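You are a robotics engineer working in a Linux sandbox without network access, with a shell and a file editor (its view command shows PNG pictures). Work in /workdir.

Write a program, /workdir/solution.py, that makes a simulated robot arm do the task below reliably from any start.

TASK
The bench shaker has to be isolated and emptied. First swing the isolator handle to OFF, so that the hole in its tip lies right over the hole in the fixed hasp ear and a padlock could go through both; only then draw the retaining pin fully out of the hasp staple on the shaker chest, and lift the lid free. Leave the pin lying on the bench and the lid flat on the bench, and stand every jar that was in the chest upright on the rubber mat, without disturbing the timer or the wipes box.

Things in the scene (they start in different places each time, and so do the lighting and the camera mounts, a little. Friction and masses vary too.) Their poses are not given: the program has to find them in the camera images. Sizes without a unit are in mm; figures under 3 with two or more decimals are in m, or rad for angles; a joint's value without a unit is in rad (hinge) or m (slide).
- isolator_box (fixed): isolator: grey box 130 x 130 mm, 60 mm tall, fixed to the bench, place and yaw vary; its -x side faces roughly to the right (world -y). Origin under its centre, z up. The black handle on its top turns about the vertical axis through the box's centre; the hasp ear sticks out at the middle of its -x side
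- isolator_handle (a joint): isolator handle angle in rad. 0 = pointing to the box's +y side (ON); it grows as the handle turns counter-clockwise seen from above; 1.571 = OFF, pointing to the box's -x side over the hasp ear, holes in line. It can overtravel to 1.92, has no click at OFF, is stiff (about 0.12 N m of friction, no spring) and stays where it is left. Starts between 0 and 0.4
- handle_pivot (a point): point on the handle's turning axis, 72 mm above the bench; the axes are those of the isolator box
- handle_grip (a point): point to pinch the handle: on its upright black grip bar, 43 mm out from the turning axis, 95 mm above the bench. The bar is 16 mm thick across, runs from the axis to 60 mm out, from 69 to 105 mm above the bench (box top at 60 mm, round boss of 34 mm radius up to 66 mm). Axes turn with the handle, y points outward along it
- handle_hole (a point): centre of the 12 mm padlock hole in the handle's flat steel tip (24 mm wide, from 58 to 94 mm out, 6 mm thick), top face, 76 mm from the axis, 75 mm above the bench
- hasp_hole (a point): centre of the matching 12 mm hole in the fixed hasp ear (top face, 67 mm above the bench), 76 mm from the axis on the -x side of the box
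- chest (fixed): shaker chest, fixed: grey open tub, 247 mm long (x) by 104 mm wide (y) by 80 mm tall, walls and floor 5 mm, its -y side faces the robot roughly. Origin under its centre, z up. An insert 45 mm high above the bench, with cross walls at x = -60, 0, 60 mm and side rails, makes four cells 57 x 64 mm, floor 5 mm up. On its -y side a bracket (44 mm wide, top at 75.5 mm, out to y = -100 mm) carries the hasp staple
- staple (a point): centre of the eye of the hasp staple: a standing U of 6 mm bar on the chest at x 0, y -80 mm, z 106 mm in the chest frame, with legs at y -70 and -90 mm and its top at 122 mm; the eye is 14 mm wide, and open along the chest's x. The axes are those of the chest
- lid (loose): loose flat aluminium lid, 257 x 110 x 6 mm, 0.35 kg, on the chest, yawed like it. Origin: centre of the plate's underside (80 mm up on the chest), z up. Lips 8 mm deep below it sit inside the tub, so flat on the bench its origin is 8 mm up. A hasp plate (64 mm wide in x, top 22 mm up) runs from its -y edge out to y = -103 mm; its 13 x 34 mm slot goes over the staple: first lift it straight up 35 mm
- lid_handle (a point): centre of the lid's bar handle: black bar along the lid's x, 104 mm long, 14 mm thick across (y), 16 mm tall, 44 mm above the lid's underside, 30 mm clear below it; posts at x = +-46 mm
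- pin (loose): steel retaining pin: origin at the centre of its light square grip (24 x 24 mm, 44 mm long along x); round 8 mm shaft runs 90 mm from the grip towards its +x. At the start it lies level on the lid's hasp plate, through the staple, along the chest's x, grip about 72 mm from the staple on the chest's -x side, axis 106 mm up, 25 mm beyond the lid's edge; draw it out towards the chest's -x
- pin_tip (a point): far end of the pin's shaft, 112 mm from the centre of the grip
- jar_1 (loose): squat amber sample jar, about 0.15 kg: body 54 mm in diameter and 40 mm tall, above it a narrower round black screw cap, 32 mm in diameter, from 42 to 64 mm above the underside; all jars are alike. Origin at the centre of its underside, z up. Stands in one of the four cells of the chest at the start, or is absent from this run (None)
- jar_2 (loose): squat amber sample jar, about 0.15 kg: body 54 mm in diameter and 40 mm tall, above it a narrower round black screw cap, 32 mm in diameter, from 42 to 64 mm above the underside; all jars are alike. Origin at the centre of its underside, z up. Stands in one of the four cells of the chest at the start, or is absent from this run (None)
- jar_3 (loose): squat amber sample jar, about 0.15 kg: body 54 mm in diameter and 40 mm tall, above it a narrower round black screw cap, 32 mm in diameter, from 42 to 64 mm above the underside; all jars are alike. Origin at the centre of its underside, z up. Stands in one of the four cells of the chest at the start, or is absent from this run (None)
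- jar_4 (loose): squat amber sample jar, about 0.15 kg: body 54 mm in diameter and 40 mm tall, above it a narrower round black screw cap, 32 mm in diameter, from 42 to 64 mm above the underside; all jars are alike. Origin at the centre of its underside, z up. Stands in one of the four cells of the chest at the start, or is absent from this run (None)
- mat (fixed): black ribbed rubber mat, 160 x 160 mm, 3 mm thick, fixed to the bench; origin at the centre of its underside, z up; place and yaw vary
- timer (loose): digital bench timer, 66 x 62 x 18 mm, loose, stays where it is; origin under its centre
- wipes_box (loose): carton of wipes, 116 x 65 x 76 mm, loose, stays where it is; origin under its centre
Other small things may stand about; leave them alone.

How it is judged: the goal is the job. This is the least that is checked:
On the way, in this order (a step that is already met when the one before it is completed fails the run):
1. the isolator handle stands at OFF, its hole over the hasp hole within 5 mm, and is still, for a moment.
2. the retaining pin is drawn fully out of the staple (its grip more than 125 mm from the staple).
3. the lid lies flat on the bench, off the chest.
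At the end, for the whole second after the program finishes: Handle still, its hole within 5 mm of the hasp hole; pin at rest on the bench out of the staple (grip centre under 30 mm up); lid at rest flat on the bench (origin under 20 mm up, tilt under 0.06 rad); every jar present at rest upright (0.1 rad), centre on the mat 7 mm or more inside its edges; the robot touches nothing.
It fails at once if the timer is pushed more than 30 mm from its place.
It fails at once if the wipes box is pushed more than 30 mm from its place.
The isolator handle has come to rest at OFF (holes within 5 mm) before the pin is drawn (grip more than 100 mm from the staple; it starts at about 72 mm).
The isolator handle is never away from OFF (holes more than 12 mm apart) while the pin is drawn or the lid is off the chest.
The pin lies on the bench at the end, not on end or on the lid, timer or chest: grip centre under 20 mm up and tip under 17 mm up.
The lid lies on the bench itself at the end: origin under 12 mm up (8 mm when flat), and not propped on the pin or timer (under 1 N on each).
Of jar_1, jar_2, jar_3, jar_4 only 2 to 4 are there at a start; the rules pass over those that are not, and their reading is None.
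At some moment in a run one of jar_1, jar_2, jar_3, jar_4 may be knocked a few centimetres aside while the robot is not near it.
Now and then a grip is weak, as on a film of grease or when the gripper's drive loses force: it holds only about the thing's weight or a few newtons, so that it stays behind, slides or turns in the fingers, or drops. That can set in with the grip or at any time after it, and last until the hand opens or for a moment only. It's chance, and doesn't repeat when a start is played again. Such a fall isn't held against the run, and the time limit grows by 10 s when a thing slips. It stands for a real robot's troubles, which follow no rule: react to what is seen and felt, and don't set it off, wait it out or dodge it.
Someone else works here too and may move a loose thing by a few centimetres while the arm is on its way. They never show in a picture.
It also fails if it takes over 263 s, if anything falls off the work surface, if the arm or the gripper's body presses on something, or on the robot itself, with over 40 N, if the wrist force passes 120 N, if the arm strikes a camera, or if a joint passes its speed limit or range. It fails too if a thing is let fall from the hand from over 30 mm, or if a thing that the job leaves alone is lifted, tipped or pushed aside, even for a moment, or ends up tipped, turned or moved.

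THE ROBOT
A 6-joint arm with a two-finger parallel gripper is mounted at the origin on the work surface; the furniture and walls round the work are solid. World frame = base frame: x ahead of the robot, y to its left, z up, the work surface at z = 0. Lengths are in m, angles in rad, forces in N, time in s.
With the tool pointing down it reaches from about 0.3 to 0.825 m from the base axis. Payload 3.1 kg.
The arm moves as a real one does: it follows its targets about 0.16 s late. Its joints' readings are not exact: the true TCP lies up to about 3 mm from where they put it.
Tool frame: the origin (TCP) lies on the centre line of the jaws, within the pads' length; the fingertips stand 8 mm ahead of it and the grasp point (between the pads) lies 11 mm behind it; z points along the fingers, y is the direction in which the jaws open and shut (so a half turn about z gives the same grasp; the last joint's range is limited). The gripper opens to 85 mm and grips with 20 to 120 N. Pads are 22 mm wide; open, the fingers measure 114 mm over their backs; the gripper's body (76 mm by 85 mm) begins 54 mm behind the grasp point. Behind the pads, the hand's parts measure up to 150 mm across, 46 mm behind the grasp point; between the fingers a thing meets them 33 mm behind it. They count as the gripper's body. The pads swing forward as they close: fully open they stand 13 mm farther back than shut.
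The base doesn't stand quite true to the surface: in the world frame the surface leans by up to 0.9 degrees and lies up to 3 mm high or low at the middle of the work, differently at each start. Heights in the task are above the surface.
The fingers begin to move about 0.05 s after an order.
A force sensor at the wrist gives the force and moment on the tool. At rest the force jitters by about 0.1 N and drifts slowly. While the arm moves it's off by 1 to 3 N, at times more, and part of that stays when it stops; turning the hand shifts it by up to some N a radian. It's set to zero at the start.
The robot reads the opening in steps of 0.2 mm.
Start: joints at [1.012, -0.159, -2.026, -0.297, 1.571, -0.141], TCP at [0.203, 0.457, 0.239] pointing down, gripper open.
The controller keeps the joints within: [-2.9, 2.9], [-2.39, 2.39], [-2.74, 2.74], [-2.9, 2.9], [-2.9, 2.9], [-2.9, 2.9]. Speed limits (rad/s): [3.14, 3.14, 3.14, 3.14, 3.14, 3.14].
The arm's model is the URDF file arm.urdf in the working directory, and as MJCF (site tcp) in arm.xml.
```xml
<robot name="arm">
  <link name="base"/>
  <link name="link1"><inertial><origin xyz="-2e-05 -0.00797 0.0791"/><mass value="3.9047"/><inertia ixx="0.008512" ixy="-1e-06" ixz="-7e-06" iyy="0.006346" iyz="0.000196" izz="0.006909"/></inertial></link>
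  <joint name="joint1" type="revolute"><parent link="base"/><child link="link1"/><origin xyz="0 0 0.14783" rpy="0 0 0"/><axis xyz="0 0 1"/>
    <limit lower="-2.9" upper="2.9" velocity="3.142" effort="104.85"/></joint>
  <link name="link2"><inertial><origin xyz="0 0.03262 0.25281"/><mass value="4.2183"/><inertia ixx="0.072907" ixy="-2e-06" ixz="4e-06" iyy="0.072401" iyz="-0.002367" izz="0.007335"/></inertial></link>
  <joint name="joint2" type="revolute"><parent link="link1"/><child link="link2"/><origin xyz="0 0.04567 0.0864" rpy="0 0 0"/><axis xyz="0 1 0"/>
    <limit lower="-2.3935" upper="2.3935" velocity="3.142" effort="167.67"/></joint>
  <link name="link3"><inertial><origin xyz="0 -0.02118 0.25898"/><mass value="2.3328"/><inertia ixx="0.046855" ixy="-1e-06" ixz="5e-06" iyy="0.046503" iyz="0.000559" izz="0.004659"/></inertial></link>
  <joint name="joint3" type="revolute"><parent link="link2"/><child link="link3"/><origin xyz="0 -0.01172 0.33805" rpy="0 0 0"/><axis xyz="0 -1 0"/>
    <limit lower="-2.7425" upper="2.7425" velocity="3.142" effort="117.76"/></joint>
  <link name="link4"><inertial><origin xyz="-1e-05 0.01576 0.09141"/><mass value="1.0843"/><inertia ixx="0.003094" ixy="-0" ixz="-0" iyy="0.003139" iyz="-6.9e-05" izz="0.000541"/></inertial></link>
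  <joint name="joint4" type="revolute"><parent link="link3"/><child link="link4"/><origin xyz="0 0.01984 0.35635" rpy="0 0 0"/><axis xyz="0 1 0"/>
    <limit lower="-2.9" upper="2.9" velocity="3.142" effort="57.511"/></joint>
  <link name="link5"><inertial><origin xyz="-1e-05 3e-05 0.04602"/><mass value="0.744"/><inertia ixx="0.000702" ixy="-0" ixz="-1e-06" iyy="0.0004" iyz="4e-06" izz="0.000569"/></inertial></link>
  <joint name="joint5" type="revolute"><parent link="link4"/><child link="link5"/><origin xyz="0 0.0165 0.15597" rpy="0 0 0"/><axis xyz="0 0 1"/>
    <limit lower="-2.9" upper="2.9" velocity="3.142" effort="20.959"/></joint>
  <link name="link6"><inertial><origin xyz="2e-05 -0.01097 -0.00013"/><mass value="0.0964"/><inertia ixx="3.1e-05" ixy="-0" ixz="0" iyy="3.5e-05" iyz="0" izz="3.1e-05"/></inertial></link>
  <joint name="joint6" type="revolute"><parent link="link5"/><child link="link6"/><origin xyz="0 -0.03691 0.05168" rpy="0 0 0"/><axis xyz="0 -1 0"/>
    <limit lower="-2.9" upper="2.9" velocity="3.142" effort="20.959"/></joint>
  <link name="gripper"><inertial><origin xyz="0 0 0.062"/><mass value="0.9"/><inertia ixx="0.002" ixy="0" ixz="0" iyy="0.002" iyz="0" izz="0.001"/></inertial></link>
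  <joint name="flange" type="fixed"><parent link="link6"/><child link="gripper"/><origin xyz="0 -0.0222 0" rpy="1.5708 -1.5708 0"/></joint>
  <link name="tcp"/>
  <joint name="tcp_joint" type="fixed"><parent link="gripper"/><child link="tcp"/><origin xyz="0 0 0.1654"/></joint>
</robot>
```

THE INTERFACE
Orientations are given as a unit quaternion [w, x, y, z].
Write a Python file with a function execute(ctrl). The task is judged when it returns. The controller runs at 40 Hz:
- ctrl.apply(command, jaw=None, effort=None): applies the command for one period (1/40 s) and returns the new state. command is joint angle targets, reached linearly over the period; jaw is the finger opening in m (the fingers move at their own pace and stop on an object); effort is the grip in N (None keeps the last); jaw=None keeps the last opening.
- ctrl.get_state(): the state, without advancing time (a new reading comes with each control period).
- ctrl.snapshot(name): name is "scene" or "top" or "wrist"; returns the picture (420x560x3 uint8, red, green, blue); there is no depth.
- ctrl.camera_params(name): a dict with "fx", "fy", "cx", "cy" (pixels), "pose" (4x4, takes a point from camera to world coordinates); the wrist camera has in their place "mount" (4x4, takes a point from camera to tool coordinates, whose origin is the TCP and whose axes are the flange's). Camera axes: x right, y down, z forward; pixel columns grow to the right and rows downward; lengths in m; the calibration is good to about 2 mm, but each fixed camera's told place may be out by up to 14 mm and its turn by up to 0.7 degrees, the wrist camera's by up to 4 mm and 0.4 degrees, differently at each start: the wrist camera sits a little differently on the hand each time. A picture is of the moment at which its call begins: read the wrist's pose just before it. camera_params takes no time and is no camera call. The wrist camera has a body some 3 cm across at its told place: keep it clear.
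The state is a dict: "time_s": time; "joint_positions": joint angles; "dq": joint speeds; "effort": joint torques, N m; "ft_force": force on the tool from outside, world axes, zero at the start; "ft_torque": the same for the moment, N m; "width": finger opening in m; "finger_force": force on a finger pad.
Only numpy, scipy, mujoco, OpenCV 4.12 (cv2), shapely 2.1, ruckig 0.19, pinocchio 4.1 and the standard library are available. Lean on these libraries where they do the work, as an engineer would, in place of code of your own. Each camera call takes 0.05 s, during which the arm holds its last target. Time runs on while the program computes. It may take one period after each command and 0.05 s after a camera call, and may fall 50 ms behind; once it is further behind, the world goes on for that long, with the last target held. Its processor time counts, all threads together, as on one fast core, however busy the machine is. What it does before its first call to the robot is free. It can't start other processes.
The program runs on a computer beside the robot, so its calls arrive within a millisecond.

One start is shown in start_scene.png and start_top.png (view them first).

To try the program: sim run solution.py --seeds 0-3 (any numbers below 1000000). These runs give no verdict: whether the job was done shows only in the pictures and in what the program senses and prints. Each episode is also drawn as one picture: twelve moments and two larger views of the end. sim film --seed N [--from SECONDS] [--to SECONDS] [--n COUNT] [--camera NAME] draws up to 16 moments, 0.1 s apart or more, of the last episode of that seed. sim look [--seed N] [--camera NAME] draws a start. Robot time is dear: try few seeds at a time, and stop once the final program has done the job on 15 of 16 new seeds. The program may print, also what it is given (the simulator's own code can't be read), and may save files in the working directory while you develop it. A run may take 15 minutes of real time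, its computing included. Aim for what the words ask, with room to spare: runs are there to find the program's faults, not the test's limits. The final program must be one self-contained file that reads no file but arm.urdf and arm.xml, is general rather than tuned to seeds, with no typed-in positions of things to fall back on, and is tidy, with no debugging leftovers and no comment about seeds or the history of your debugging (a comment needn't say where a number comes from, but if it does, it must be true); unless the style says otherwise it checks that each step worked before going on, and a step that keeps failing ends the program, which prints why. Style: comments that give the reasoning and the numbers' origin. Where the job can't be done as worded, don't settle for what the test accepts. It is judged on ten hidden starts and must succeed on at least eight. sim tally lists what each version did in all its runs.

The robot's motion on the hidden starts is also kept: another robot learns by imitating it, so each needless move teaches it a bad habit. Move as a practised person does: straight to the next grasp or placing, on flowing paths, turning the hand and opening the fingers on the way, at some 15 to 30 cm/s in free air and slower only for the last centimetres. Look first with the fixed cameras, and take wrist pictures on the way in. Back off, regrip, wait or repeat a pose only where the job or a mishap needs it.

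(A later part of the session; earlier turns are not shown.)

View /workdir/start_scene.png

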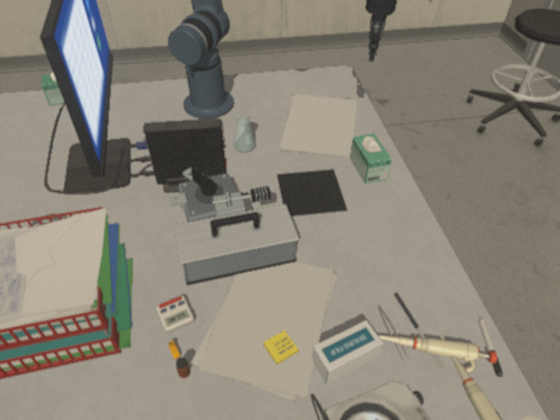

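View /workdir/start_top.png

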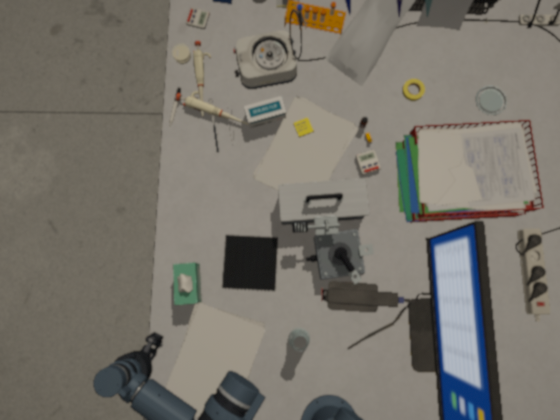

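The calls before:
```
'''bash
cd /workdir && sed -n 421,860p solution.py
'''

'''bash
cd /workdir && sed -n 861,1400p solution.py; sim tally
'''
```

```text
        plan = Plan(view, 0.0, 0.006)
        around = np.linalg.norm(plan.xy - mat[:2, 3], axis=2)
        bench = np.median(plan.colour[(around > 0.12) & (around < 0.2) & plan.clear], axis=0)
        ratio = np.log((plan.colour + 5) / (bench + 5)).astype(np.float32)
        tint = np.ptp(ratio, axis=2)
        steps = cv2.morphologyEx(ratio, cv2.MORPH_GRADIENT, np.ones((3, 3))).max(2)
        if self.plan is None:
            self.tint, self.steps, self.shade = np.ones(tint.shape), np.ones(tint.shape), np.full(tint.shape, -1.0)
        # The arm's shadow moves between pictures, so the calmest and lightest look at a place counts.
        self.steps = np.where(plan.clear, np.minimum(steps, self.steps), self.steps)
        self.shade = np.where(plan.clear, np.maximum(ratio.mean(2), self.shade), self.shade)
        self.tint = np.where(plan.clear, tint, self.tint)
        # Shadows are about half as bright as the bench: what is darker, or strongly coloured, is a thing.
        self.solid = (self.shade < np.log(0.4)) | (self.tint > 0.33)
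        # The bench's edge hardly shows from above, but between the robot, the mat and the chest there is bench.
        sure = np.zeros(tint.shape, np.uint8)
        plan.paint(sure, np.vstack([carry(mat, MAT[0].vertices), carry(chest, LID[0].vertices), np.zeros(3)]), 1)
        self.outside = plan.cell * cv2.distanceTransform(1 - sure, cv2.DIST_L2, 3)
        self.plan = plan

    def things_near(self, xy, known):
        """Map points within 120 mm of a place that belong to things other than the known ones (world vertices)."""
        solid = self.solid.astype(np.uint8)
        for points in known:
            self.plan.paint(solid, grown(points, 0.015), 0)
        return self.plan.xy[(solid > 0) & (np.linalg.norm(self.plan.xy - xy, axis=2) < 0.12)]

    def free_place(self, footprint, hand, start, yaws, tall, flat, barred, venture):
        """The pose nearest to `start` at which a footprint, and the hand over it (shapes in mm), find clear bench.

        tall and flat list the world vertices of known things; the hand may stand over flat ones.
        Costs are in metres of travel; barred(xy) marks places that can't be reached straight.
        The place lies at most `venture` outside the stretch that is sure to be bench.
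        """
        plan = self.plan
        high = self.solid.astype(np.float32)
        # Any sharp outline may be a thing too (glass, or something grey); a faint one is the edge of a paper.
        strange = np.maximum(np.clip((self.steps - 0.04) / 0.2, 0, 1) ** 2, high).astype(np.float32)
        faint = np.clip((self.steps - 0.03) / 0.03, 0, 1).astype(np.float32)
        for points in tall + flat:
            outline = grown(points, 0.025)
            for unknown in (high, strange, faint):
                plan.paint(unknown, outline, 0)
        for points in tall:
            plan.paint(high, points, 1)
        taken = high.copy()
        for points in flat:
            plan.paint(taken, points, 1)
        travel = np.linalg.norm(plan.xy - start[:2, 3], axis=2)
        travel += 10 * ((plan.radius < 0.34) | (plan.radius > 0.79) | barred(plan.xy) | (self.outside > venture))
        travel += 1.1 * self.outside
        # A touch is ruled out; a near miss, or anything unexplained within 75 mm, is worth a detour.
        near, wide, berth = ([grown(shape, margin) for shape in footprint] for margin in (16, 32, 75))
        best = (np.inf, None)
        for yaw in yaws:
            def overlap(image, *layers):
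                return plan.filtered(image, plan.stencil([(v, w) for shapes, w in layers for v in shapes], yaw))

            cost = travel + 0.15 * abs(wrap(yaw - yaw_of(start)))
            cost += overlap(taken, (wide, 0.002), (near, 10)) + overlap(high, ([hand], 10))
            cost += overlap(strange, (berth, 0.001), ([grown(hand, 35), *wide], 0.003), ([hand, *near], 0.008))
            cost += overlap(faint, (footprint, 0.004))
            at = np.unravel_index(cost.argmin(), cost.shape)
            if cost[at] < best[0]:
                best = (cost[at], pose((*plan.xy[at], 0), yaw))
        if best[0] > 9:
            raise Failure("no free place on the bench")
        return best[1]


def grown(points, margin):
    """The outline of points seen from above, widened by a margin."""
    ring = shapely.get_coordinates(shapely.multipoints(points[:, :2]).convex_hull.buffer(margin, quad_segs=2))
    return np.c_[ring, np.zeros(len(ring))]


# ---------------------------------------------------------------- the arm

PERIOD = 0.025
FAST, BRISK = 0.28, 0.18                # m/s in free air, and close to things
GENTLE, CREEP = 0.05, 0.016             # m/s where a contact may come, and where it should
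BUMP_FORCE = 28.0                       # N; under the 40 N allowed on the gripper's body
TURN_RADIUS = 0.18                      # m of path that one radian of turn counts as


class Slip(Exception):
    """The fingers have lost what they held."""


class Bump(Exception):
    """The hand has met something it should not have."""


def tool_pose(u):
    """The tool's pose from its coordinates: x, y, z, yaw, and a lean (rotation about world x and y)."""
    return nudged(pose(u[:3], u[3]) @ np.diag([1.0, -1, -1, 1]), (0, 0, 0, u[4], u[5], 0))


def span(step):
    return max(np.linalg.norm(step[:3]), TURN_RADIUS * np.linalg.norm(step[3:]))


def raised(u, height):
    return u + [0, 0, height, 0, 0, 0]


def at_height(u, z):
    return np.r_[u[:2], z, u[3:]]


class Stroke:
    """One smooth rest-to-rest movement; path(share) is the change in tool coordinates so far."""

    def __init__(self, path, length, speed):
        request = ruckig.InputParameter(1)
        request.target_position = [length]
        request.max_velocity, request.max_acceleration, request.max_jerk = [speed], [0.8], [4.0]
        self.profile = ruckig.Trajectory(1)
        ruckig.Ruckig(1).calculate(request, self.profile)
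        self.path, self.length, self.time = path, length, 0.0

    def offset(self):
        return self.path(self.profile.at_time(min(self.time, self.profile.duration))[0][0] / self.length)


class Arm:
    """Cartesian motion as a sum of overlapping strokes, so that corners and corrections flow."""

    def __init__(self, ctrl):
        self.ctrl = ctrl
        self.model = mujoco.MjModel.from_xml_path("arm.xml")
        self.data = mujoco.MjData(self.model)
        self.state = ctrl.get_state()
        self.joints = np.array(self.state["joint_positions"])
        self.command = self.coordinates()
        self.base, self.goal, self.strokes = self.command.copy(), self.command.copy(), []
        self.jaw = self.effort = None
        self.held_width = 0.0        # the fingers closing below this means a slip
        self.yielding = False        # give way to force, while holding something that is guided
        self.force = np.zeros(3)
        self.mount = ctrl.camera_params("wrist")["mount"]
        self.last_call = time.process_time()

    def forward(self, joints):
        self.data.qpos[:] = joints
        mujoco.mj_kinematics(self.model, self.data)
        T = pose(self.data.site_xpos[0])
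        T[:3, :3] = self.data.site_xmat[0].reshape(3, 3)
        return T

    def inverse(self, target, joints, rounds=3):
        jacobian = np.zeros((6, 6))
        for _ in range(rounds):
            T = self.forward(joints)
            mujoco.mj_comPos(self.model, self.data)
            mujoco.mj_jacSite(self.model, self.data, jacobian[:3], jacobian[3:], 0)
            miss = np.r_[target[:3, 3] - T[:3, 3], cv2.Rodrigues(target[:3, :3] @ T[:3, :3].T)[0][:, 0]]
            joints = joints + np.linalg.solve(jacobian.T @ jacobian + 1e-5 * np.eye(6), jacobian.T @ miss)
        return joints

    def tool(self):
        return self.forward(self.state["joint_positions"])

    def coordinates(self):
        """Where the tool is measured to be; the yaw is taken on the turn that the last joint is on."""
        T = self.tool()
        lean = lean_of(-T[:3, 2])
        yaw = yaw_of(nudged(T, (0, 0, 0, *-lean, 0)))
        azimuth = np.arctan2(T[1, 3], T[0, 3])
        return np.r_[T[:3, 3], azimuth + wrap(yaw - azimuth), lean]

    def tick(self):
        """One control period."""
        if self.yielding:
            # The arm is some 15 N/mm stiff and 0.16 s late: 0.25 mm/s per N settles without ringing.
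            # Forces under 2 N are within the sensor's error.
            give = np.r_[0.00025 * PERIOD * (self.force - np.clip(self.force, -2, 2)), 0, 0, 0]
            self.base, self.goal = self.base + give, self.goal + give
        for stroke in self.strokes:
            stroke.time += PERIOD
        self.base = self.base + sum(s.offset() for s in self.strokes if s.time >= s.profile.duration)
        self.strokes = [s for s in self.strokes if s.time < s.profile.duration]
        before, self.command = self.command, self.base + sum(s.offset() for s in self.strokes)
        step = self.inverse(tool_pose(self.command), self.joints) - self.joints
        self.joints = self.joints + step / max(1.0, np.abs(step).max() / (2.4 * PERIOD))
        self.state = self.ctrl.apply(self.joints, jaw=self.jaw, effort=self.effort)
        self.last_call = time.process_time()
        self.force += 0.6 * (self.state["ft_force"] - self.force)
        if self.state["width"] < self.held_width:
            self.held_width = 0.0
            self.halt(self.command)
            raise Slip
        pushing = self.force @ (self.command - before)[:3] < 0
        if self.strokes and pushing and np.linalg.norm(self.force) > BUMP_FORCE * (1.5 if self.yielding else 1.0):
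            self.halt(self.coordinates() + np.r_[0.004 * self.force / np.linalg.norm(self.force), 0, 0, 0])
            raise Bump

    def pace(self):
        """Keep a movement going while pictures are worked on."""
        if self.strokes and time.process_time() - self.last_call > 0.014:
            self.tick()

    def halt(self, u):
        self.base, self.goal, self.strokes = u.copy(), u.copy(), []

    def follow(self, path, length, speed):
        if length > 1e-5:
            self.strokes.append(Stroke(path, length, speed))
            self.goal = self.goal + path(1.0)

    def head(self, u, speed=FAST):
        """Start towards u, on top of whatever movement is still under way."""
        step = u - self.goal
        self.follow(lambda share: share * step, span(step), speed)

    def until(self, left):
        """Run until the commanded pose is within `left` of the goal."""
        while self.strokes and span(self.goal - self.command) > left:
            self.tick()

    def go(self, u, left, speed=FAST):
        self.head(u, speed)
        self.until(left)

    def arrive(self, tolerance=0.002):
        """Run until the arm itself, which lags its command, is at the goal."""
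        self.until(0.0)
        for _ in range(20):
            if span(self.goal - self.coordinates()) < tolerance:
                return
            self.tick()

    def grip(self, width, effort):
        """Close on a thing of the given width; raises Slip if the fingers find nothing like it."""
        for _ in range(2):
            self.jaw, self.effort, widths = 0.0, effort, []
            while len(widths) < 50 and (len(widths) < 7 or np.ptp(widths[-3:]) > 0.0005):
                self.tick()
                widths.append(self.state["width"])
            if not width - 0.005 < widths[-1] < width + 0.008:
                break
            if self.state["finger_force"] > 0.4 * effort:
                self.held_width = width - 0.006
                return
            self.release(width + 0.012)  # the pads feel slack: take hold afresh
        raise Slip

    def release(self, opening):
        self.held_width, self.jaw, self.yielding = 0.0, opening, False
        enough = min(self.state["width"] + 0.006, opening - 0.002)
        for _ in range(30):
            self.tick()
            if self.state["width"] > enough:
                return

    def feel_down(self, floor, expected):
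        """Lower the held thing, at most to z = floor, until the wrist feels it touch.

        The last of the way, from z = expected, is at a creep.  A thing that has slid or turned in the
        fingers touches before that; there it is pressed on a little harder, which turns it back.
        """
        self.head(at_height(self.goal, min(self.goal[2], max(floor, expected))), GENTLE)
        recent = [self.force[2]] * 8
        while self.strokes:
            if self.goal[2] > floor + 1e-6 and self.command[2] - self.goal[2] < 0.002:
                self.head(at_height(self.goal, floor), CREEP)
            self.tick()
            recent.append(self.force[2])
            z = self.tool()[2, 3]
            if self.force[2] - np.median(recent[-24:-3]) > (4.0 if z < expected + 0.003 else 12.0):
                self.halt(at_height(self.command, z))

    def set_down(self, u):
        """Lower a held thing to about u; the bench's height is known to a few mm."""
        self.go(raised(u, 0.019), 0.006, BRISK)
        self.feel_down(u[2] - 0.015, u[2] + 0.004)

    def wrist_view(self, extra=()):
        """A wrist picture; extra lists further blocking shapes in the tool frame."""
        self.state = self.ctrl.get_state()
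        T, image = self.tool(), self.ctrl.snapshot("wrist")
        self.last_call = time.process_time()
        covers = [carry(T, points) for points in (*finger_covers(self.state["width"]), *extra)]
        return View(image, self.ctrl.camera_params("wrist"), T @ self.mount, covers, self.pace)

    def top_view(self, shift):
        """A top picture with the arm masked out; shift corrects the camera's told place."""
        self.state = self.ctrl.get_state()
        T, image = self.tool(), self.ctrl.snapshot("top")
        self.last_call = time.process_time()
        ball = block((-1, 1), (-1, 1), (-1, 1), 1)
        chain = [*self.data.xpos[1:7], carry(T, (0, 0, -0.06)), T[:3, 3], carry(T, self.mount[:3, 3])]
        radii = (0.13, 0.13, 0.12, 0.085, 0.075, 0.075, 0.08, 0.04, 0.04)
        covers = [np.vstack([chain[i] + radii[i] * ball, chain[i + 1] + radii[i + 1] * ball]) for i in range(8)]
        params = self.ctrl.camera_params("top")
        return View(image, params, pose(shift) @ params["pose"], covers, self.pace)


def lean_of(up):
    """The rotation about world x and y that takes the vertical to the direction `up`."""
    return np.array([-up[1], up[0]]) * np.arccos(np.clip(up[2], -1, 1)) / max(np.hypot(up[0], up[1]), 1e-9)


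# ---------------------------------------------------------------- the job

ATTEMPTS = 4
SEEN = 0.45                  # share of an outline that must be found; bare background gives under 0.3
JAR_SEEN = 0.33              # less for a jar whose amber is found too: its cap is knurled, and black like the mat
OFF = np.pi / 2
OFF_TOLERANCE = 1.6 * DEG    # 2.1 mm between the holes, 76 mm out; 5 mm is allowed
TRAIL = 0.6 * DEG            # the stiff handle was measured to stop this far short of the hand
HOVER = 0.18                 # TCP height for crossing the chest, whose lid handle stands 132 mm high
PIN_IN_CHEST = pose((-0.072, -0.080, 0.106))
LID_ON_CHEST = pose((0, 0, 0.080))
LID_TURNS = (0, -12, 12, -25, 25)  # degrees by which the lid may be turned to fit a free place
CELLS = [pose((x, 0, 0.005)) for x in (-0.09, -0.03, 0.03, 0.09)]
SLOTS = np.array([(-34, -34), (-34, 34), (34, -34), (34, 34)]) * MM  # on the mat: 14 mm between jars
OPENING = 0.050              # 9 mm spare on either side of a cap, 7 mm to either wall of the chest
JAR_HOVER = 0.165            # fingertips 35 mm above the staple
SHOULDER = disc(22, 40) * MM  # a ring on the amber glass round the cap
CAP_GRIP = (0, 0, 0.053)     # fingertips 5 mm above the jar's shoulder

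# Outlines seen from above (mm).
PIN_PRINT = [patch((-22, 22), (-12, 12)), patch((22, 112), (-4, 4))]
LID_PRINT = [patch((-129, 129), (-55, 55)), patch((-32, 32), (-103, -55))]
CHEST_PRINT = [patch((-126, 126), (-54, 54)), patch((-24, 24), (-100, -54))]
BOX_PRINT = [patch((-65, 65), (-65, 65)), patch((-98, 95), (-16, 16))]
MAT_PRINT = [patch((-80, 80), (-80, 80))]
JAR_PRINT = [disc(27, 0)]
HAND_PRINT = patch((-55, 55), (-90, 90))

# What the hand must keep out of, as boxes (x, y and z ranges).
CHEST_SOLIDS = MM * np.array([((-124, 124), (47, 52), (0, 80)), ((-124, 124), (-52, -47), (0, 80)),
                              ((-124, -118), (-52, 52), (0, 80)), ((118, 124), (-52, 52), (0, 80)),
                              ((-22, 22), (-100, -52), (0, 76)), ((-3, 3), (-93, -67), (0, 122))])
BOX_SOLIDS = MM * np.array([((-65, 65), (-65, 65), (0, 66)), ((-94, 19), (-19, 19), (0, 105)), ((65, 95), (-8, 8), (0, 40))])
LID_SOLIDS = MM * np.array([((-129, 129), (-55, 55), (-8, 6)), ((-32, 32), (-103, -55), (0, 22)), ((-52, 52), (-7, 7), (0, 52))])
# Points on the hand at OPENING, in the tool frame: pads, links, knuckles, body and camera.
HAND_POINTS = MM * np.array([(sx * x, sy * y, z) for sx in (-1, 0, 1) for sy in (-1, 1) for x, y, z in (
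    (11, 25, 5), (11, 32, 5), (11, 39, -15), (13, 42, -32), (15, 56, -45), (18, 70, -57), (18, 70, -80),
    (38, 43, -65), (38, 14, -65), (38, 43, -110), (38, 43, -160))] + [*block((66, 100), (-17, 17), (-152, -118))])


def prints(shapes, T):
    return [carry(T, shape * MM) for shape in shapes]


def area(outlines):
    return shapely.union_all([shapely.multipoints(points[:, :2]).convex_hull for points in outlines])


def distance(A, B):
    return np.linalg.norm(A[:2, 3] - B[:2, 3])


def level(T, z):
    return pose((*T[:2, 3], z), yaw_of(T))


def unrolled(T):
    """T turned about its x until its y is level; closing pads do the same to the pin's square grip."""
    return nudged(level(T, T[2, 3]), (0, 0, 0, *level(T, 0)[:3, 1] * -np.arcsin(T[2, 0])))


class Job:
    def __init__(self, ctrl):
        self.arm = Arm(ctrl)
        self.clutter = Clutter()
        self.shift = np.zeros(3)   # correction of the top camera's place
        self.heights = []          # points measured on the bench's surface
        self.mat = self.box = self.handle = self.chest = self.pin = self.lid = None
        self.jars = []             # poses of the jars that are not in the hand
        self.jar_count = 0

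    def run(self):
        self.survey()
        self.isolate()
        self.remove_pin()
        self.remove_lid()
        self.empty_chest()

    # ---- shared skills

    def bench(self, xy):
        """Height of the bench: a plane through the measured points, held near level where they say little."""
        points = np.array(self.heights)
        rows = np.vstack([np.c_[np.ones(len(points)), points[:, :2] - xy], [(0, 0.15, 0), (0, 0, 0.15)]])
        return np.linalg.lstsq(rows, np.r_[points[:, 2], 0, 0], rcond=None)[0][0]

    def on_bench(self, T, height):
        return level(T, self.bench(T[:2, 3]) + height)

    def top_view(self):
        return self.arm.top_view(self.shift)

    def hand_at(self, T, point):
        """Tool coordinates for pinching a thing at `point` across its y, leaning with it if it is tipped."""
        xyz = carry(T, point)
        lean = lean_of(T[:3, 2]) if tilt_of(T) > 6 * DEG else np.zeros(2)
        # Leaning towards the base lowers the forearm, by 0.21 m per rad, onto what stands on the bench there.
        inward = np.array([xyz[1], -xyz[0]]) / np.hypot(*xyz[:2])
        lean *= min(1.0, 38 * DEG / max(np.linalg.norm(lean), 1e-9), 8 * DEG / max(lean @ inward, 1e-9))
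        yaw = yaw_of(nudged(T, (0, 0, 0, *-lean, 0)))
        # Of the two equal grasps, the nearer one that keeps the last joint well inside its range.
        azimuth = np.arctan2(xyz[1], xyz[0])
        near = np.clip(self.arm.goal[3], azimuth - 40 * DEG, azimuth + 40 * DEG)
        return np.r_[xyz, near + wrap(yaw - near, np.pi), lean]

    def cross(self, u, z, left):
        """Head for the place at height z above u; the rise from where the hand is comes first."""
        arm = self.arm
        if arm.goal[2] < z - 0.02:
            arm.head(at_height(arm.goal, z))
        while arm.strokes and arm.command[2] < min(z, arm.goal[2]) - 0.03:
            arm.tick()
        arm.go(at_height(u, z), left)

    def reach(self, T, aim, refine, hover):
        """Fly to a thing and down round it, correcting the aim by a wrist picture on the way down.

        aim(T) gives the tool coordinates of the grasp, and refine(view, T) the thing's pose as seen,
        or None if it isn't there; that is also what is returned.
        """
        arm = self.arm
        arm.jaw = OPENING
        for _ in range(3):
            u = aim(T)
            z = max(hover, u[2] + 0.06)
            self.cross(u, z, 0.03)
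            # A leaning hand comes in along its own axis for the last 30 mm.
            slant = np.r_[-0.03 * tool_pose(u)[:2, 2], 0, 0, 0, 0]
            arm.go(u + slant, z - u[2] - 0.012, BRISK)
            T = refine(arm.wrist_view(), T)
            if T is not None and span(aim(T) - u) < 0.012:
                if slant.any():
                    arm.go(aim(T) + slant, 0.035, BRISK)
                arm.head(aim(T), BRISK)
                arm.arrive()
                return T
            arm.halt(arm.command)
```

```text
            if T is None:
                break
        return None

    def rise(self, z, left):
        """Start straight up to z; a leaning hand first backs out along its own axis."""
        arm = self.arm
        if np.any(np.abs(arm.goal[4:]) > 3 * DEG):
            arm.go(arm.goal - np.r_[0.04 * tool_pose(arm.goal)[:3, 2], 0, 0, 0], 0.01, BRISK)
        arm.go(np.r_[arm.goal[:2], max(z, arm.goal[2]), arm.goal[3], 0, 0], left)

    def leave(self, z, left, onward):
        """Rise from a thing, take a wrist picture of it, and move on while the picture is worked on."""
        self.rise(z, left)
        view = self.arm.wrist_view()
        if onward is not None:
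            self.arm.head(at_height(onward, z))
        return view

    def recover(self):
        """After a slip or a bump: put down what is still held, and open the hand."""
        arm = self.arm
        arm.yielding = False
        for _ in range(ATTEMPTS):
            try:
                arm.arrive()
                if arm.held_width:
                    floor = self.bench(arm.goal[:2]) + 0.005
                    arm.feel_down(floor, floor + 0.01)
                break
            except (Slip, Bump):
                pass
        arm.release(OPENING)

    def work_area(self):
        """The stretch of bench over which the arm is known to have free air."""
        return area([np.vstack([*prints([patch((-160, 160), (-160, 160))], self.mat), *prints(CHEST_PRINT, self.chest),
                                *prints(LID_PRINT, self.lid), self.box[None, :3, 3]])])

    def overlook(self, xy, z=0.23):
        """A wrist picture from rest, from high enough to take in the surroundings of a place."""
        arm = self.arm
        self.rise(z, z - 0.17)
        # The open part of the picture lies on the camera's side of the fingers.
        xy = np.asarray(xy) - 0.03 * tool_pose(arm.goal)[:2, 0]
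        xy = shapely.get_coordinates(shapely.shortest_line(self.work_area(), shapely.points(xy)))[0]
        arm.head(np.r_[xy * min(1.0, 0.72 / np.linalg.norm(xy)), z, arm.goal[3], 0, 0])
        arm.arrive(0.005)
        return arm.wrist_view()

    def free_place(self, footprint, start, turns, flat=(), tall=(), hand=HAND_PRINT,
                   barred=lambda xy: False, venture=0.11):
        """A free place on the bench for what is in the hand, turned by one of `turns` (degrees)."""
        azimuth = np.arctan2(self.arm.goal[1], self.arm.goal[0])
        turns = [t * DEG for t in turns if t == 0 or abs(self.arm.goal[3] + t * DEG - azimuth) < 125 * DEG]
        tall = [*tall, *prints(CHEST_PRINT, self.chest), *prints(BOX_PRINT, self.box)]
        flat = [*flat, *prints(MAT_PRINT, self.mat)]
        return self.clutter.free_place(footprint, hand, start, yaw_of(start) + np.array(turns), tall, flat, barred, venture)

    def hand_for(self, T, place, point):
        """Tool coordinates that bring a thing, pinched at `point` when it was at T, level to `place`."""
        return np.r_[carry(place, point), self.arm.goal[3] + wrap(yaw_of(place) - yaw_of(T)), 0, 0]

    # ---- first look

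    def survey(self):
        """Find the things in the top picture while setting off, and sharpen that with the wrist camera."""
        arm = self.arm
        pads = arm.ctrl.snapshot("wrist"), arm.ctrl.camera_params("wrist"), arm.state["width"]
        top = self.top_view()
        # The isolator's -x side faces about world -y, and the handle starts up to 0.4 rad past ON.
        self.handle, score = Plan(top, 0.08, 0.005).match(BOX_DRAWING, np.arange(70, 131, 15) * DEG)[0]
        if score < 0.6:
            raise Failure("the isolator is not in the top picture")
        arm.head(self.over_handle())
        arm.jaw = OPENING
        mount, quality = calibrate_mount(*pads, arm.pace)
        if quality > 0.7:
            arm.mount = mount
        mat, mat_score = Plan(top, 0.0, 0.005).match(MAT_DRAWING, np.arange(-45, 45, 10) * DEG)[0]
        # The chest's -y side faces about the robot.
        lid, lid_score = Plan(top, 0.125, 0.005).match(LID_DRAWING, np.arange(-114, -65, 8) * DEG)[0]
        if min(mat_score, lid_score) < 0.6:
            raise Failure("the mat or the lid is not in the top picture")
        mat, _ = top.fit(MAT, mat, doubt(10, 0, 0, 10), reaches=(4, 2))
        lid, _ = top.fit(LID, lid @ LID_ON_CHEST, doubt(5, 0, 0, 10), reaches=(2, 2))

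        # The mat passes under the wrist camera on the way; where it really is corrects the top camera.
        while arm.strokes and arm.command[1] > mat[1, 3] - 0.03:
            arm.tick()
        self.mat, quality = arm.wrist_view().track(MAT, mat, 0.045, 4 * DEG, doubt(10, 4, 0.3, 3))
        if quality < SEEN:
            raise Failure("the wrist camera does not find the mat")
        self.shift[:2] = self.mat[:2, 3] - mat[:2, 3]
        self.heights.append(self.mat[:3, 3])
        self.handle = pose(self.shift) @ self.handle
        self.chest = level(pose(self.shift) @ lid, 0)
        top.camera = pose(self.shift) @ top.camera
        self.clutter.update(top, self.mat, self.chest)

    # ---- the isolator

    def on_handle(self, handle, out=0.030, z=0.094):
        """Tool coordinates on the grip bar, the camera towards the pivot.

        Pinching 30 mm out keeps the hand inside the circle of the handle's own tip all the way round,
        clear of whatever stands beside the box.
        """
        return np.r_[carry(handle, (0, out, z)), wrap(yaw_of(handle) - np.pi / 2), 0, 0]

    def over_handle(self):
        """Above the pivot, and above the computer beside the isolator (190 mm tall in wrist pictures)."""
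        return self.on_handle(self.handle, 0.005, 0.235)

    def read_isolator(self, view, angle, spread):
        """Update the box and the handle, which is within `spread` of `angle`; returns the turn left to OFF."""
        box, box_quality = view.fit(BOX, self.box, doubt(3, 3, 0.3, 2), [(HANDLE, self.box @ pose(yaw=angle))], (5, 3, 2))
        handle, quality = view.track(HANDLE, box @ pose(yaw=angle), 0, spread, doubt(0.3, 0.3, 0, 10))
        if min(box_quality, quality) < 0.4:
            raise Failure("the wrist camera cannot make out the isolator and its handle")
        self.box, self.handle = box, handle
        return wrap(yaw_of(box) + OFF - yaw_of(handle))

    def isolate(self):
        arm = self.arm
        arm.go(self.over_handle(), 0.1)
        view = arm.wrist_view()
        self.box = view.search(BOX, pose(self.handle[:3, 3], OFF), 0.02, 20 * DEG)
        self.box, _ = view.fit(BOX, self.box, doubt(10, 5, 0.3, 5), [(HANDLE, self.handle)])
        turn = self.read_isolator(view, 0.2, 0.3)
        arm.go(self.over_handle(), 0.02)
        arm.go(self.on_handle(self.handle), 0.08, BRISK)
        turn = self.read_isolator(arm.wrist_view(), OFF - turn, 0)
        self.heights.append(self.box[:3, 3])
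        for _ in range(ATTEMPTS):
            start, handle = self.on_handle(self.handle), self.handle
            swung = 0.0
            try:
                arm.head(start, BRISK)
                arm.arrive()
                arm.grip(0.016, 60)
                arm.yielding, swung = True, turn + np.sign(turn) * TRAIL

                def arc(share):
                    xyz = self.on_handle(handle @ pose(yaw=share * swung))[:3]
                    return np.r_[xyz - start[:3], share * swung, 0, 0]

                arm.follow(arc, abs(swung) * TURN_RADIUS, 0.24)
                arm.arrive()
            except (Slip, Bump):
                arm.yielding = False
            top = self.top_view()
            arm.release(OPENING)
            view = self.leave(HOVER, 0.02, self.hand_at(self.chest @ PIN_IN_CHEST, (0, 0, 0)))
            # The handle is somewhere between where it was and where it was sent.
            turn = self.read_isolator(view, OFF - turn + swung / 2, abs(swung) / 2 + 0.2)
            self.clutter.update(top, self.mat, self.chest)
            if abs(turn) < OFF_TOLERANCE:
                return
            arm.halt(arm.command)
            arm.go(self.on_handle(self.handle, z=HOVER), 0.01)
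        raise Failure(f"the isolator handle stays {turn / DEG:.1f} degrees from OFF")

    # ---- the pin

    def refine_pin(self, view, T):
        if self.pin_in_staple(T):
            lid, quality = view.track(LID, self.lid, 0.012, 3 * DEG, doubt(8, 3, 0.3, 3), [(PIN, T)])
            if quality > SEEN:
                self.lid, self.chest = lid, level(lid, lid[2, 3] - LID_ON_CHEST[2, 3])
        found, quality = view.track(PIN, T, 0.03, 4 * DEG, doubt(10, 3, 2, 4))
        return unrolled(found) if quality > SEEN else None

    def pin_in_staple(self, T):
        x, y, z = carry(np.linalg.inv(self.chest), T[:3, 3])
        return -0.135 < x < 0 and abs(y - PIN_IN_CHEST[1, 3]) < 0.03 and z > 0.06

    def on_pin(self, T):
        """The fingertips stand 8 mm below the TCP: keep them off the bench, and off the lid beside the staple."""
        u = self.hand_at(T, (0, 0, 0))
        return at_height(u, max(u[2], self.chest[2, 3] + 0.099 if self.pin_in_staple(T) else self.bench(u[:2]) + 0.014))

    def pin_is_laid(self):
        grip, tip = carry(self.pin, [(0, 0, 0), (0.112, 0, 0)])
        floor = self.bench(grip[:2])
        on_mat = area(prints(PIN_PRINT, self.pin)).intersects(area(prints(MAT_PRINT, self.mat)))
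        return grip[2] - floor < 0.022 and tip[2] - floor < 0.016 and not on_mat

    def find_pin(self, xy):
        """Look for the striped grip about a place: on the bench, at the staple, or anywhere in between."""
        view, best = self.overlook(xy), (None, SEEN)
        for height in (0.012, 0.06, 0.106):
            z = self.bench(xy) + height
            for T, _ in Plan(view, z + 0.012, 0.002, xy, 0.2).match(PIN_DRAWING, np.arange(0, 180, 15) * DEG, 2):
                for half_turn in (0, np.pi):
                    guess = level(T @ pose(yaw=half_turn), z)
                    found = view.track(PIN, guess, 0.008, 10 * DEG, doubt(10, 15, 6, 8))
                    found, quality = view.fit(PIN, found[0], doubt(10, 15, 6, 8))
                    # The grip looks the same from both ends, so the shaft gets a vote of its own.
                    _, shaft = view.fit(PIN[:1], found, doubt(0, 0, 0, 0), [(PIN[1:2], found)], (2,))
                    if quality > SEEN:
                        best = max(best, (unrolled(found), quality + shaft), key=lambda f: f[1])
        if best[0] is None:
            raise Failure("the pin is lost")
        return best[0]

    def remove_pin(self):
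        arm = self.arm
        self.lid = self.on_bench(self.chest, LID_ON_CHEST[2, 3])
        self.pin = self.on_bench(self.chest, 0) @ PIN_IN_CHEST
        for _ in range(ATTEMPTS):
            try:
                where = self.pin[:2, 3]
                pin = self.reach(self.pin, self.on_pin, self.refine_pin, HOVER)
                if pin is not None:
                    self.pin = self.carry_pin(pin)
                    view = self.leave(HOVER + 0.01, 0.06, self.hand_at(self.lid, (0, 0, 0)))
                    where = self.pin[:2, 3]
                    self.pin, quality = view.track(PIN, self.pin, 0.02, 4 * DEG, doubt(10, 4, 3, 4))
                    if quality > SEEN and self.pin_is_laid():
                        return
            except (Slip, Bump):
                self.recover()
                where = arm.goal[:2]
            self.pin = self.find_pin(where)
            if self.pin_is_laid():
                return
        raise Failure("the pin could not be drawn and laid on the bench")

    def carry_pin(self, pin):
        """Take the pin that lies between the fingers, draw it if need be, and lay it down; returns the place."""
        arm = self.arm
        arm.grip(0.024, 30)
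        point = carry(np.linalg.inv(pin), arm.goal[:3])
        if self.pin_in_staple(pin):
            # With the grip 165 mm from the staple, the tip has also left the hasp plate, by 20 mm.
            start = self.chest @ pose((-0.165, *PIN_IN_CHEST[1:3, 3]))
        else:
            start = level(pin, max(0.115, pin[2, 3] + 0.02))
        arm.head(self.hand_for(pin, start, point), BRISK)
        # The lid needs the most room, so its place is chosen first and the pin keeps out of it.
        # The pin also stays on the staple's side of the chest, or its shaft would sweep the lid's bar.
        lid_place = self.free_place(LID_PRINT, self.lid, LID_TURNS, venture=0.17)
        place = self.free_place([*PIN_PRINT, patch((-12, 12), (-35, 35))], start, (0, -25, 25, -50, 50),
                                flat=prints(LID_PRINT, lid_place) + [grown(carry(lid_place, LID_PRINT[0] * MM), 0.02)],
                                barred=lambda xy: (xy - self.chest[:2, 3]) @ self.chest[:2, 1] > -0.07)
        place = self.on_bench(place, 0.012)
        arm.until(0.02)
        u = self.hand_for(start, place, point)
        swept = area([np.vstack(prints(PIN_PRINT, start) + prints(PIN_PRINT, place))])
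        bodies = area([*prints(CHEST_PRINT, self.chest), *prints(BOX_PRINT, self.box)])
        if not swept.intersects(bodies.buffer(0.008)):
            # Going down a slope keeps the tip near the bench, which levels a pin that has drooped.
            arm.go(raised(u, 0.035), 0.035)
        else:
            if not self.pin_in_staple(pin):
                arm.go(at_height(arm.goal, JAR_HOVER), 0.01)
            arm.go(at_height(u, arm.goal[2]), 0.03)
        arm.set_down(u)
        arm.release(OPENING)
        return place

    # ---- the lid

    def refine_lid(self, view, T):
        found, quality = view.track(LID, T, 0.03, 4 * DEG, doubt(10, 4, 1.5, 4))
        return found if quality > SEEN else None

    def lid_is_laid(self, lid):
        """Level, on its lips, and off the mat, the pin and the chest."""
        others = area([*prints(MAT_PRINT, self.mat), *prints(PIN_PRINT, self.pin), *prints(CHEST_PRINT[:1], self.chest)])
        return (lid[2, 3] - self.bench(lid[:2, 3]) < 0.008 + 0.005 and tilt_of(lid) < 4 * DEG
                and not area(prints(LID_PRINT, lid)).intersects(others))

    def find_lid(self, xy):
        """Look for the lid's bar about a place: on the bench, on the chest, or leaning from one to the other."""
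        view, best = self.overlook(xy), (None, SEEN)
        yaws = yaw_of(self.lid) + np.arange(-60, 61, 10) * DEG
        for height, pitch in ((0.08, 0), (0.008, 0), (0.07, -15), (0.045, -20), (0.045, -35), (0.045, 20)):
            z = self.bench(xy) + height
            T, _ = Plan(view, z + 0.05, 0.004, xy, 0.25).match(LID_DRAWING, yaws)[0]
            T = level(T, z + 0.05)
            T = nudged(T, (0, 0, 0, *T[:3, 1] * pitch * DEG)) @ pose((0, 0, -0.05))
            found = view.track(LID, T, 0.015, 8 * DEG, doubt(15, 15, 8, 8))
            found = view.fit(LID, found[0], doubt(15, 15, 8, 8))
            best = max(best, found, key=lambda f: f[1])
        if best[0] is None:
            raise Failure("the lid is lost")
        return best[0]

    def remove_lid(self):
        arm = self.arm
< truncated lines 293-306 >
...efine_lid(self.leave(JAR_HOVER, 0.04, self.next_jar()), self.lid)
                    if lid is not None and self.lid_is_laid(lid):
                        self.lid = lid
                        return
            except (Slip, Bump):
                self.recover()
                where = arm.goal[:2]
            self.lid = self.find_lid(where)
            if self.lid_is_laid(self.lid):
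                self.jars = self.jars_in_cells(self.overlook(self.chest[:2, 3]))
                return
        raise Failure("the lid could not be lifted off and laid on the bench")

    def carry_lid(self, lid, point):
        """Take the lid whose bar lies between the fingers and lay it on the bench; returns the place."""
        arm = self.arm
        top = self.top_view()
        arm.grip(0.014, 60)
        # 35 mm clears the staple; 55 mm still does if the bar slides down the pads.
        on_chest = area(prints(LID_PRINT, lid)).intersects(area(prints(CHEST_PRINT, self.chest)))
        z = max(arm.goal[2] + 0.055, self.chest[2, 3] + (0.174 if on_chest else 0.12))
        arm.head(at_height(arm.goal, z), BRISK)
        self.clutter.update(top, self.mat, self.chest)
        pin = top.search(PIN[1:2], self.pin, 0.05, 0)  # somebody may have moved it
        self.pin = pin if distance(pin, self.pin) > 0.012 and top.sees(self.pin[None, :3, 3])[0] else self.pin
        place = self.free_place(LID_PRINT, lid, LID_TURNS, flat=prints(PIN_PRINT, self.pin), venture=0.17)
        place = self.on_bench(place, 0.008)
        arm.until(0.01)
        u = self.hand_for(lid, place, point)
        arm.go(at_height(u, arm.goal[2]), 0.025)
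        arm.set_down(u)
        arm.release(OPENING)
        return place

    # ---- the jars

    def jars_in_cells(self, view):
        cells = [self.chest @ cell for cell in CELLS]
        return [cell for cell in cells if view.amber_share(carry(cell, SHOULDER)) > 0.25]

    def cell_of(self, jar):
        cells = (self.chest @ cell for cell in CELLS)
        return next((cell for cell in cells if np.linalg.norm(carry(cell, CAP_GRIP) - carry(jar, CAP_GRIP)) < 0.012), None)

    def stands_well(self, jar):
        """Upright on the mat, its base overhanging by 4 mm at most."""
        x, y, z = carry(np.linalg.inv(self.mat), jar[:3, 3])
        return max(abs(x), abs(y)) < 0.057 and z < 0.012 and tilt_of(jar) < 6 * DEG

    def waiting(self):
        """The jars still to be moved, strays first, as they may be in the way."""
        jars = [jar for jar in self.jars if not self.stands_well(jar)]
        return sorted(jars, key=lambda jar: (self.cell_of(jar) is not None, distance(jar, self.mat)))

    def next_jar(self):
        return next((self.on_jar(jar) for jar in self.waiting()), None)

    def askew(self, jar):
        """Tipped, or perched on something."""
        return tilt_of(jar) > 6 * DEG or jar[2, 3] - self.bench(jar[:2, 3]) > 0.018

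    def fit_upright_jar(self, view, T, shift):
        found, quality = view.in_red().track(JAR, T, shift, 0, doubt(10, 1.5, 0, 0))
        return found, quality if view.amber_share(carry(found, SHOULDER)) > 0.4 else 0.0

    def fit_any_jar(self, view, T, shift):
        """Fit a jar at any slant and height; the quality also counts that the colours lie where they should."""
        middle = pose((0, 0, 0.03))
        parts = [Part(part.vertices / MM - (0, 0, 30), part.shade, part.layer, part.contrast) for part in WHOLE_JAR]
        red = view.in_red()
        found, quality = red.fit(parts, red.search(parts, T @ middle, shift, 0), doubt(15, 15, 12, 12))
        found = found @ np.linalg.inv(middle)
        glass = carry(found, disc(26, 36.5) * MM)
        facing = (glass - carry(found, (0, 0, 0.03))) @ (view.camera[:3, 3] - found[:3, 3]) > 0
        cap = view.amber_share(carry(found, disc(10, 56, 62) * MM))
        return found, quality * (0.4 + 0.6 * view.amber_share(glass[facing])) * (1 - cap)

    def refine_jar(self, view, T):
        if not self.askew(T):
            found, quality = self.fit_upright_jar(view, T, 0.025 if self.cell_of(T) is None else 0.012)
            return found if quality > JAR_SEEN else None
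        # A leaning hand has a poor view; unless it is clear, the look from above stands while amber shows there.
        found, quality = self.fit_any_jar(view, T, 0.02)
        if quality < 0.7 and view.amber_share(carry(T, disc(20, 5, 20, 36) * MM)) > 0.35:
            return T
        return found if quality > SEEN else None

    def identify_jar(self, view, pixel, thorough):
        """The pose of the jar that shows amber at a pixel: upright if that fits well, else the best of all slants."""
        floor = self.bench(view.on_plane(pixel, 0.04)[:2])
        upright = self.fit_upright_jar(view, pose(view.on_plane(pixel, floor + 0.042) - (0, 0, 0.039)), 0.02)
        if upright[1] > 0.6 or not thorough:
            return upright
        centre = shapely.points(view.on_plane(pixel, floor + 0.06)[:2])
        high_ground = area([*prints(CHEST_PRINT, self.chest), *prints(BOX_PRINT, self.box), *prints(LID_PRINT, self.lid)])
        heights, tilts = ((0.035, 0.07, 0.11), (30, 60, 90)) if high_ground.distance(centre) < 0.02 else ((0.027,), (90,))
        fits = []
        for height, (tilt, heading) in itertools.product(heights, [(0, 0), *itertools.product(tilts, range(0, 360, 30))]):
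            T = pose(view.on_plane(pixel, floor + height), heading * DEG)
            T = nudged(T, (0, 0, 0, *T[:3, 1] * tilt * DEG)) @ pose((0, 0, -0.021 if tilt == 90 else -0.033))
            fits.append(self.fit_any_jar(view, T, 0.014))
        for count in (6, 3, 1):
            fits = [self.fit_any_jar(view, T, 0.003) for T, _ in sorted(fits, key=lambda fit: -fit[1])[:count]]
        found, quality = max(upright, fits[0], key=lambda fit: fit[1])
        return (found if tilt_of(found) > 6 * DEG else level(found, found[2, 3])), quality

    def update_jars(self, view, in_hand=0, thorough=False):
        """Bring the list of jars up to date with a wrist picture: one may have been knocked aside, or dropped."""
        confirmed, assumed = [], []
        for jar in self.jars:
            if self.cell_of(jar) is not None or self.askew(jar):
                confirmed.append(jar)
            elif view.sees(carry(jar, SHOULDER)).mean() < 0.8:
                assumed.append(jar)
            else:
                found, quality = self.fit_upright_jar(view, jar, 0.014)
                if quality > JAR_SEEN:
                    confirmed.append(found)

        def bodies():
            return [carry(jar, disc(31, 0, 44) * MM) for jar in confirmed + assumed]

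        tried = []
        for _ in CELLS:
            blobs = [b for b in view.amber_blobs(bodies()) if all(np.linalg.norm(b - t) > 3 for t in tried)]
            if not blobs:
                break
            pixel = blobs[0]
            tried.append(pixel)
            # In passing, the long search over all slants is made only for a missing jar that is in full view.
            missing = len(confirmed) + len(assumed) + in_hand < self.jar_count
            in_view = view.sees(view.on_plane(pixel, 0.04) + disc(40, 0) * MM).all()
            found, quality = self.identify_jar(view, pixel, thorough or (missing and in_view))
            if quality > 0.4 and all(np.linalg.norm(found[:3, 3] - jar[:3, 3]) > 0.03 for jar in confirmed):
                confirmed.append(found)
                if assumed and len(confirmed) + len(assumed) + in_hand > self.jar_count:
                    assumed = sorted(assumed, key=lambda jar: distance(jar, found))[1:]
        self.jars = confirmed + assumed

    def look_for_jars(self, xy, z=0.23):
        """Look about a place, and once more from right above a jar that is askew off to the side."""
        self.update_jars(self.overlook(xy, z), thorough=True)
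        for jar in [jar for jar in self.jars if self.askew(jar)]:
            middle = carry(jar, (0, 0, 0.03))[:2]
            if np.linalg.norm(middle - xy) > 0.03:
                self.jars = [other for other in self.jars if other is not jar]
                self.update_jars(self.overlook(middle), thorough=True)

    def find_jars(self, xy, z=0.23):
        """Account for every jar: look about a place, then wherever the top camera shows amber, then at mat and chest."""
        self.look_for_jars(xy, z)
        top = self.top_view()
        self.jars += [cell for cell in self.jars_in_cells(top) if all(distance(cell, jar) > 0.045 for jar in self.jars)]
        if len(self.jars) < self.jar_count:
            self.arm.jaw = 0.085  # the fingers out of the picture
            blobs = top.amber_blobs([carry(jar, disc(38, 0, 44) * MM) for jar in self.jars])
            places = [top.on_plane(pixel, 0.04)[:2] for pixel in blobs]
            places = [place for place in places if self.work_area().distance(shapely.points(place)) < 0.09]
            for place in places[:2] + [self.mat[:2, 3], self.chest[:2, 3]]:
                self.look_for_jars(place)
                if len(self.jars) >= self.jar_count:
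                    return
            raise Failure("a jar is lost")

    def free_slot(self):
        """The place on the mat for the next jar: the farthest free slot, shifted if a jar is in the way."""
        ticks = np.arange(-54, 55, 2) * MM
        grid = np.array(list(itertools.product(ticks, ticks)))
        world = carry(self.mat, np.c_[grid, np.full(len(grid), 0.003)])
        cost = np.linalg.norm(grid[:, None] - SLOTS, axis=2).min(1) - 0.1 * np.linalg.norm(world - self.chest[:3, 3], axis=1)
        for jar in self.jars:
            for centre in carry(jar, [(0, 0, 0.01), (0, 0, 0.04)]):
                cost += 5 * np.maximum(0.064 - np.linalg.norm(world[:, :2] - centre[:2], axis=1), 0)
        return pose(world[cost.argmin()])

    def hand_room(self, u, jar):
        """The least distance between the open hand at u and the things around a jar."""
        points = carry(tool_pose(u), HAND_POINTS)
        solids = [(self.chest, CHEST_SOLIDS), (self.box, BOX_SOLIDS), (self.lid, LID_SOLIDS)]
        room = 1.0
        for T, boxes in solids:
            local = carry(np.linalg.inv(T), points)[:, None]
            outside = np.maximum(boxes[:, :, 0] - local, local - boxes[:, :, 1])
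            room = min(room, outside.max(2).min())
        for other in self.jars:
            x, y, z = carry(np.linalg.inv(other), points).T
            if other is not jar:
                for radius, top in ((0.027, 0.04), (0.016, 0.064)):
                    room = min(room, np.maximum(np.hypot(x, y) - radius, z - top).min())
        # Whatever else the top camera shows is taken to be as tall as the wipes box with its tissue.
        flat = [*prints(MAT_PRINT, self.mat), *prints(PIN_PRINT, self.pin), *prints(LID_PRINT, self.lid),
                *prints(CHEST_PRINT, self.chest), *prints(BOX_PRINT, self.box), *prints(PIN_PRINT, self.chest @ PIN_IN_CHEST)]
        things = self.clutter.things_near(u[:2], flat)
        if len(things):
            beside = np.linalg.norm(points[:, None, :2] - things, axis=2).min(1) - 0.008
            room = min(room, np.maximum(beside, points[:, 2] - 0.1).min())
        return room

    def on_jar(self, jar):
        """Tool coordinates on a jar's cap: the handiest grasp that has 5 mm of room, or else the roomiest."""
        cap, tilt = carry(jar, CAP_GRIP), tilt_of(jar)
        if self.cell_of(jar) is not None:
            return self.hand_at(pose(cap, yaw_of(self.chest)), (0, 0, 0))
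        if tilt < 15 * DEG:
            frames = [pose(cap, self.arm.goal[3] + turn * DEG) for turn in (0, -20, 20, -45, 45, -70, 70, 90)]
        else:
            # The jaws stay square to the jar's axis; the hand leans with the jar, and may roll about it.
            heading = pose(cap, np.arctan2(jar[1, 2], jar[0, 2]))
            leaning = [nudged(heading, (0, 0, 0, *heading[:3, 1] * min(tilt, lean * DEG))) for lean in (30, 15, 0)]
            frames = [nudged(T, (0, 0, 0, *jar[:3, 2] * roll * DEG)) for roll in (0, -22, 22) for T in leaning]
        best = (-np.inf, None)
        for frame in frames:
            self.arm.pace()
            u = self.hand_at(frame, (0, 0, 0))
            best = max(best, (self.hand_room(u, jar), u), key=lambda grasp: grasp[0])
            if best[0] > 0.005:
                break
        if best[0] < -0.004:
            raise Failure("a jar lies where the hand cannot get at it")
        return best[1]

    def lift_jar(self, jar, target):
        """Grip the cap and lift the jar's base 20 mm over the chest's wall, or over what else is on the way."""
        arm = self.arm
        arm.grip(0.032, 50)
        way = shapely.linestrings([jar[:2, 3], target[:2, 3]])
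        uprights = shapely.multipoints([carry(self.chest, (0, -0.08, 0))[:2], self.box[:2, 3]])
        z = max(self.chest[2, 3] + (0.142 if way.distance(uprights) < 0.06 else 0.1), jar[2, 3] + 0.03) + CAP_GRIP[2]
        cell = self.cell_of(jar)
        if cell is not None:
            # The arm strays a few mm as it starts to rise; mid-cell there is room for that.
            across = self.chest[:3, 1]
            arm.head(arm.goal + np.r_[across * (across @ (cell[:3, 3] - jar[:3, 3])), 0, 0, 0])
        arm.go(at_height(arm.goal, z), 0.025, 0.2)
        return z
versions 1-6: 14 runs
version 7, dev/build.py: 4 runs, on seeds 2-5; peak wrist force 27 N, highest fall 0 mm, largest shift of a thing to be left alone 28 mm
version 8, dev/inj_6.py: 1 runs, on seeds 6; peak wrist force 14 N, highest fall 59 mm, largest shift of a thing to be left alone 0 mm
version 9, dev/inj_6.py: 1 runs, on seeds 6; peak wrist force 15 N, highest fall 68 mm, largest shift of a thing to be left alone 0 mm
version 10, dev/inj_7.py: 1 runs, on seeds 7; peak wrist force 34 N, highest fall 38 mm, largest shift of a thing to be left alone 0 mm
version 11, dev/inj_7.py: 1 runs, on seeds 7; peak wrist force 20 N, highest fall 37 mm, largest shift of a thing to be left alone 0 mm
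version 12, dev/inj_8.py: 1 runs, on seeds 8; peak wrist force 17 N, highest fall 24 mm, largest shift of a thing to be left alone 0 mm
version 13, dev/inj_7.py: 1 runs, on seeds 7; peak wrist force 20 N, highest fall 2 mm, largest shift of a thing to be left alone 0 mm
version 14, dev/inj_8.py: 1 runs, on seeds 8; peak wrist force 46 N, highest fall 25 mm, largest shift of a thing to be left alone 0 mm
version 15, dev/inj_106.py: 1 runs, on seeds 106; peak wrist force 17 N, highest fall 0 mm, largest shift of a thing to be left alone 0 mm
version 16, dev/build.py: 6 runs, on seeds 111,121,125,128,134,139; peak wrist force 18 N, highest fall 0 mm, largest shift of a thing to be left alone 0 mm
version 17, dev/hk20.py: 1 runs, on seeds 20; peak wrist force 14 N, highest fall 0 mm, largest shift of a thing to be left alone 0 mm
version 18, dev/hk21.py: 1 runs, on seeds 21; peak wrist force 29 N, highest fall 0 mm, largest shift of a thing to be left alone 0 mm
The program as it stands hasn't run.
```

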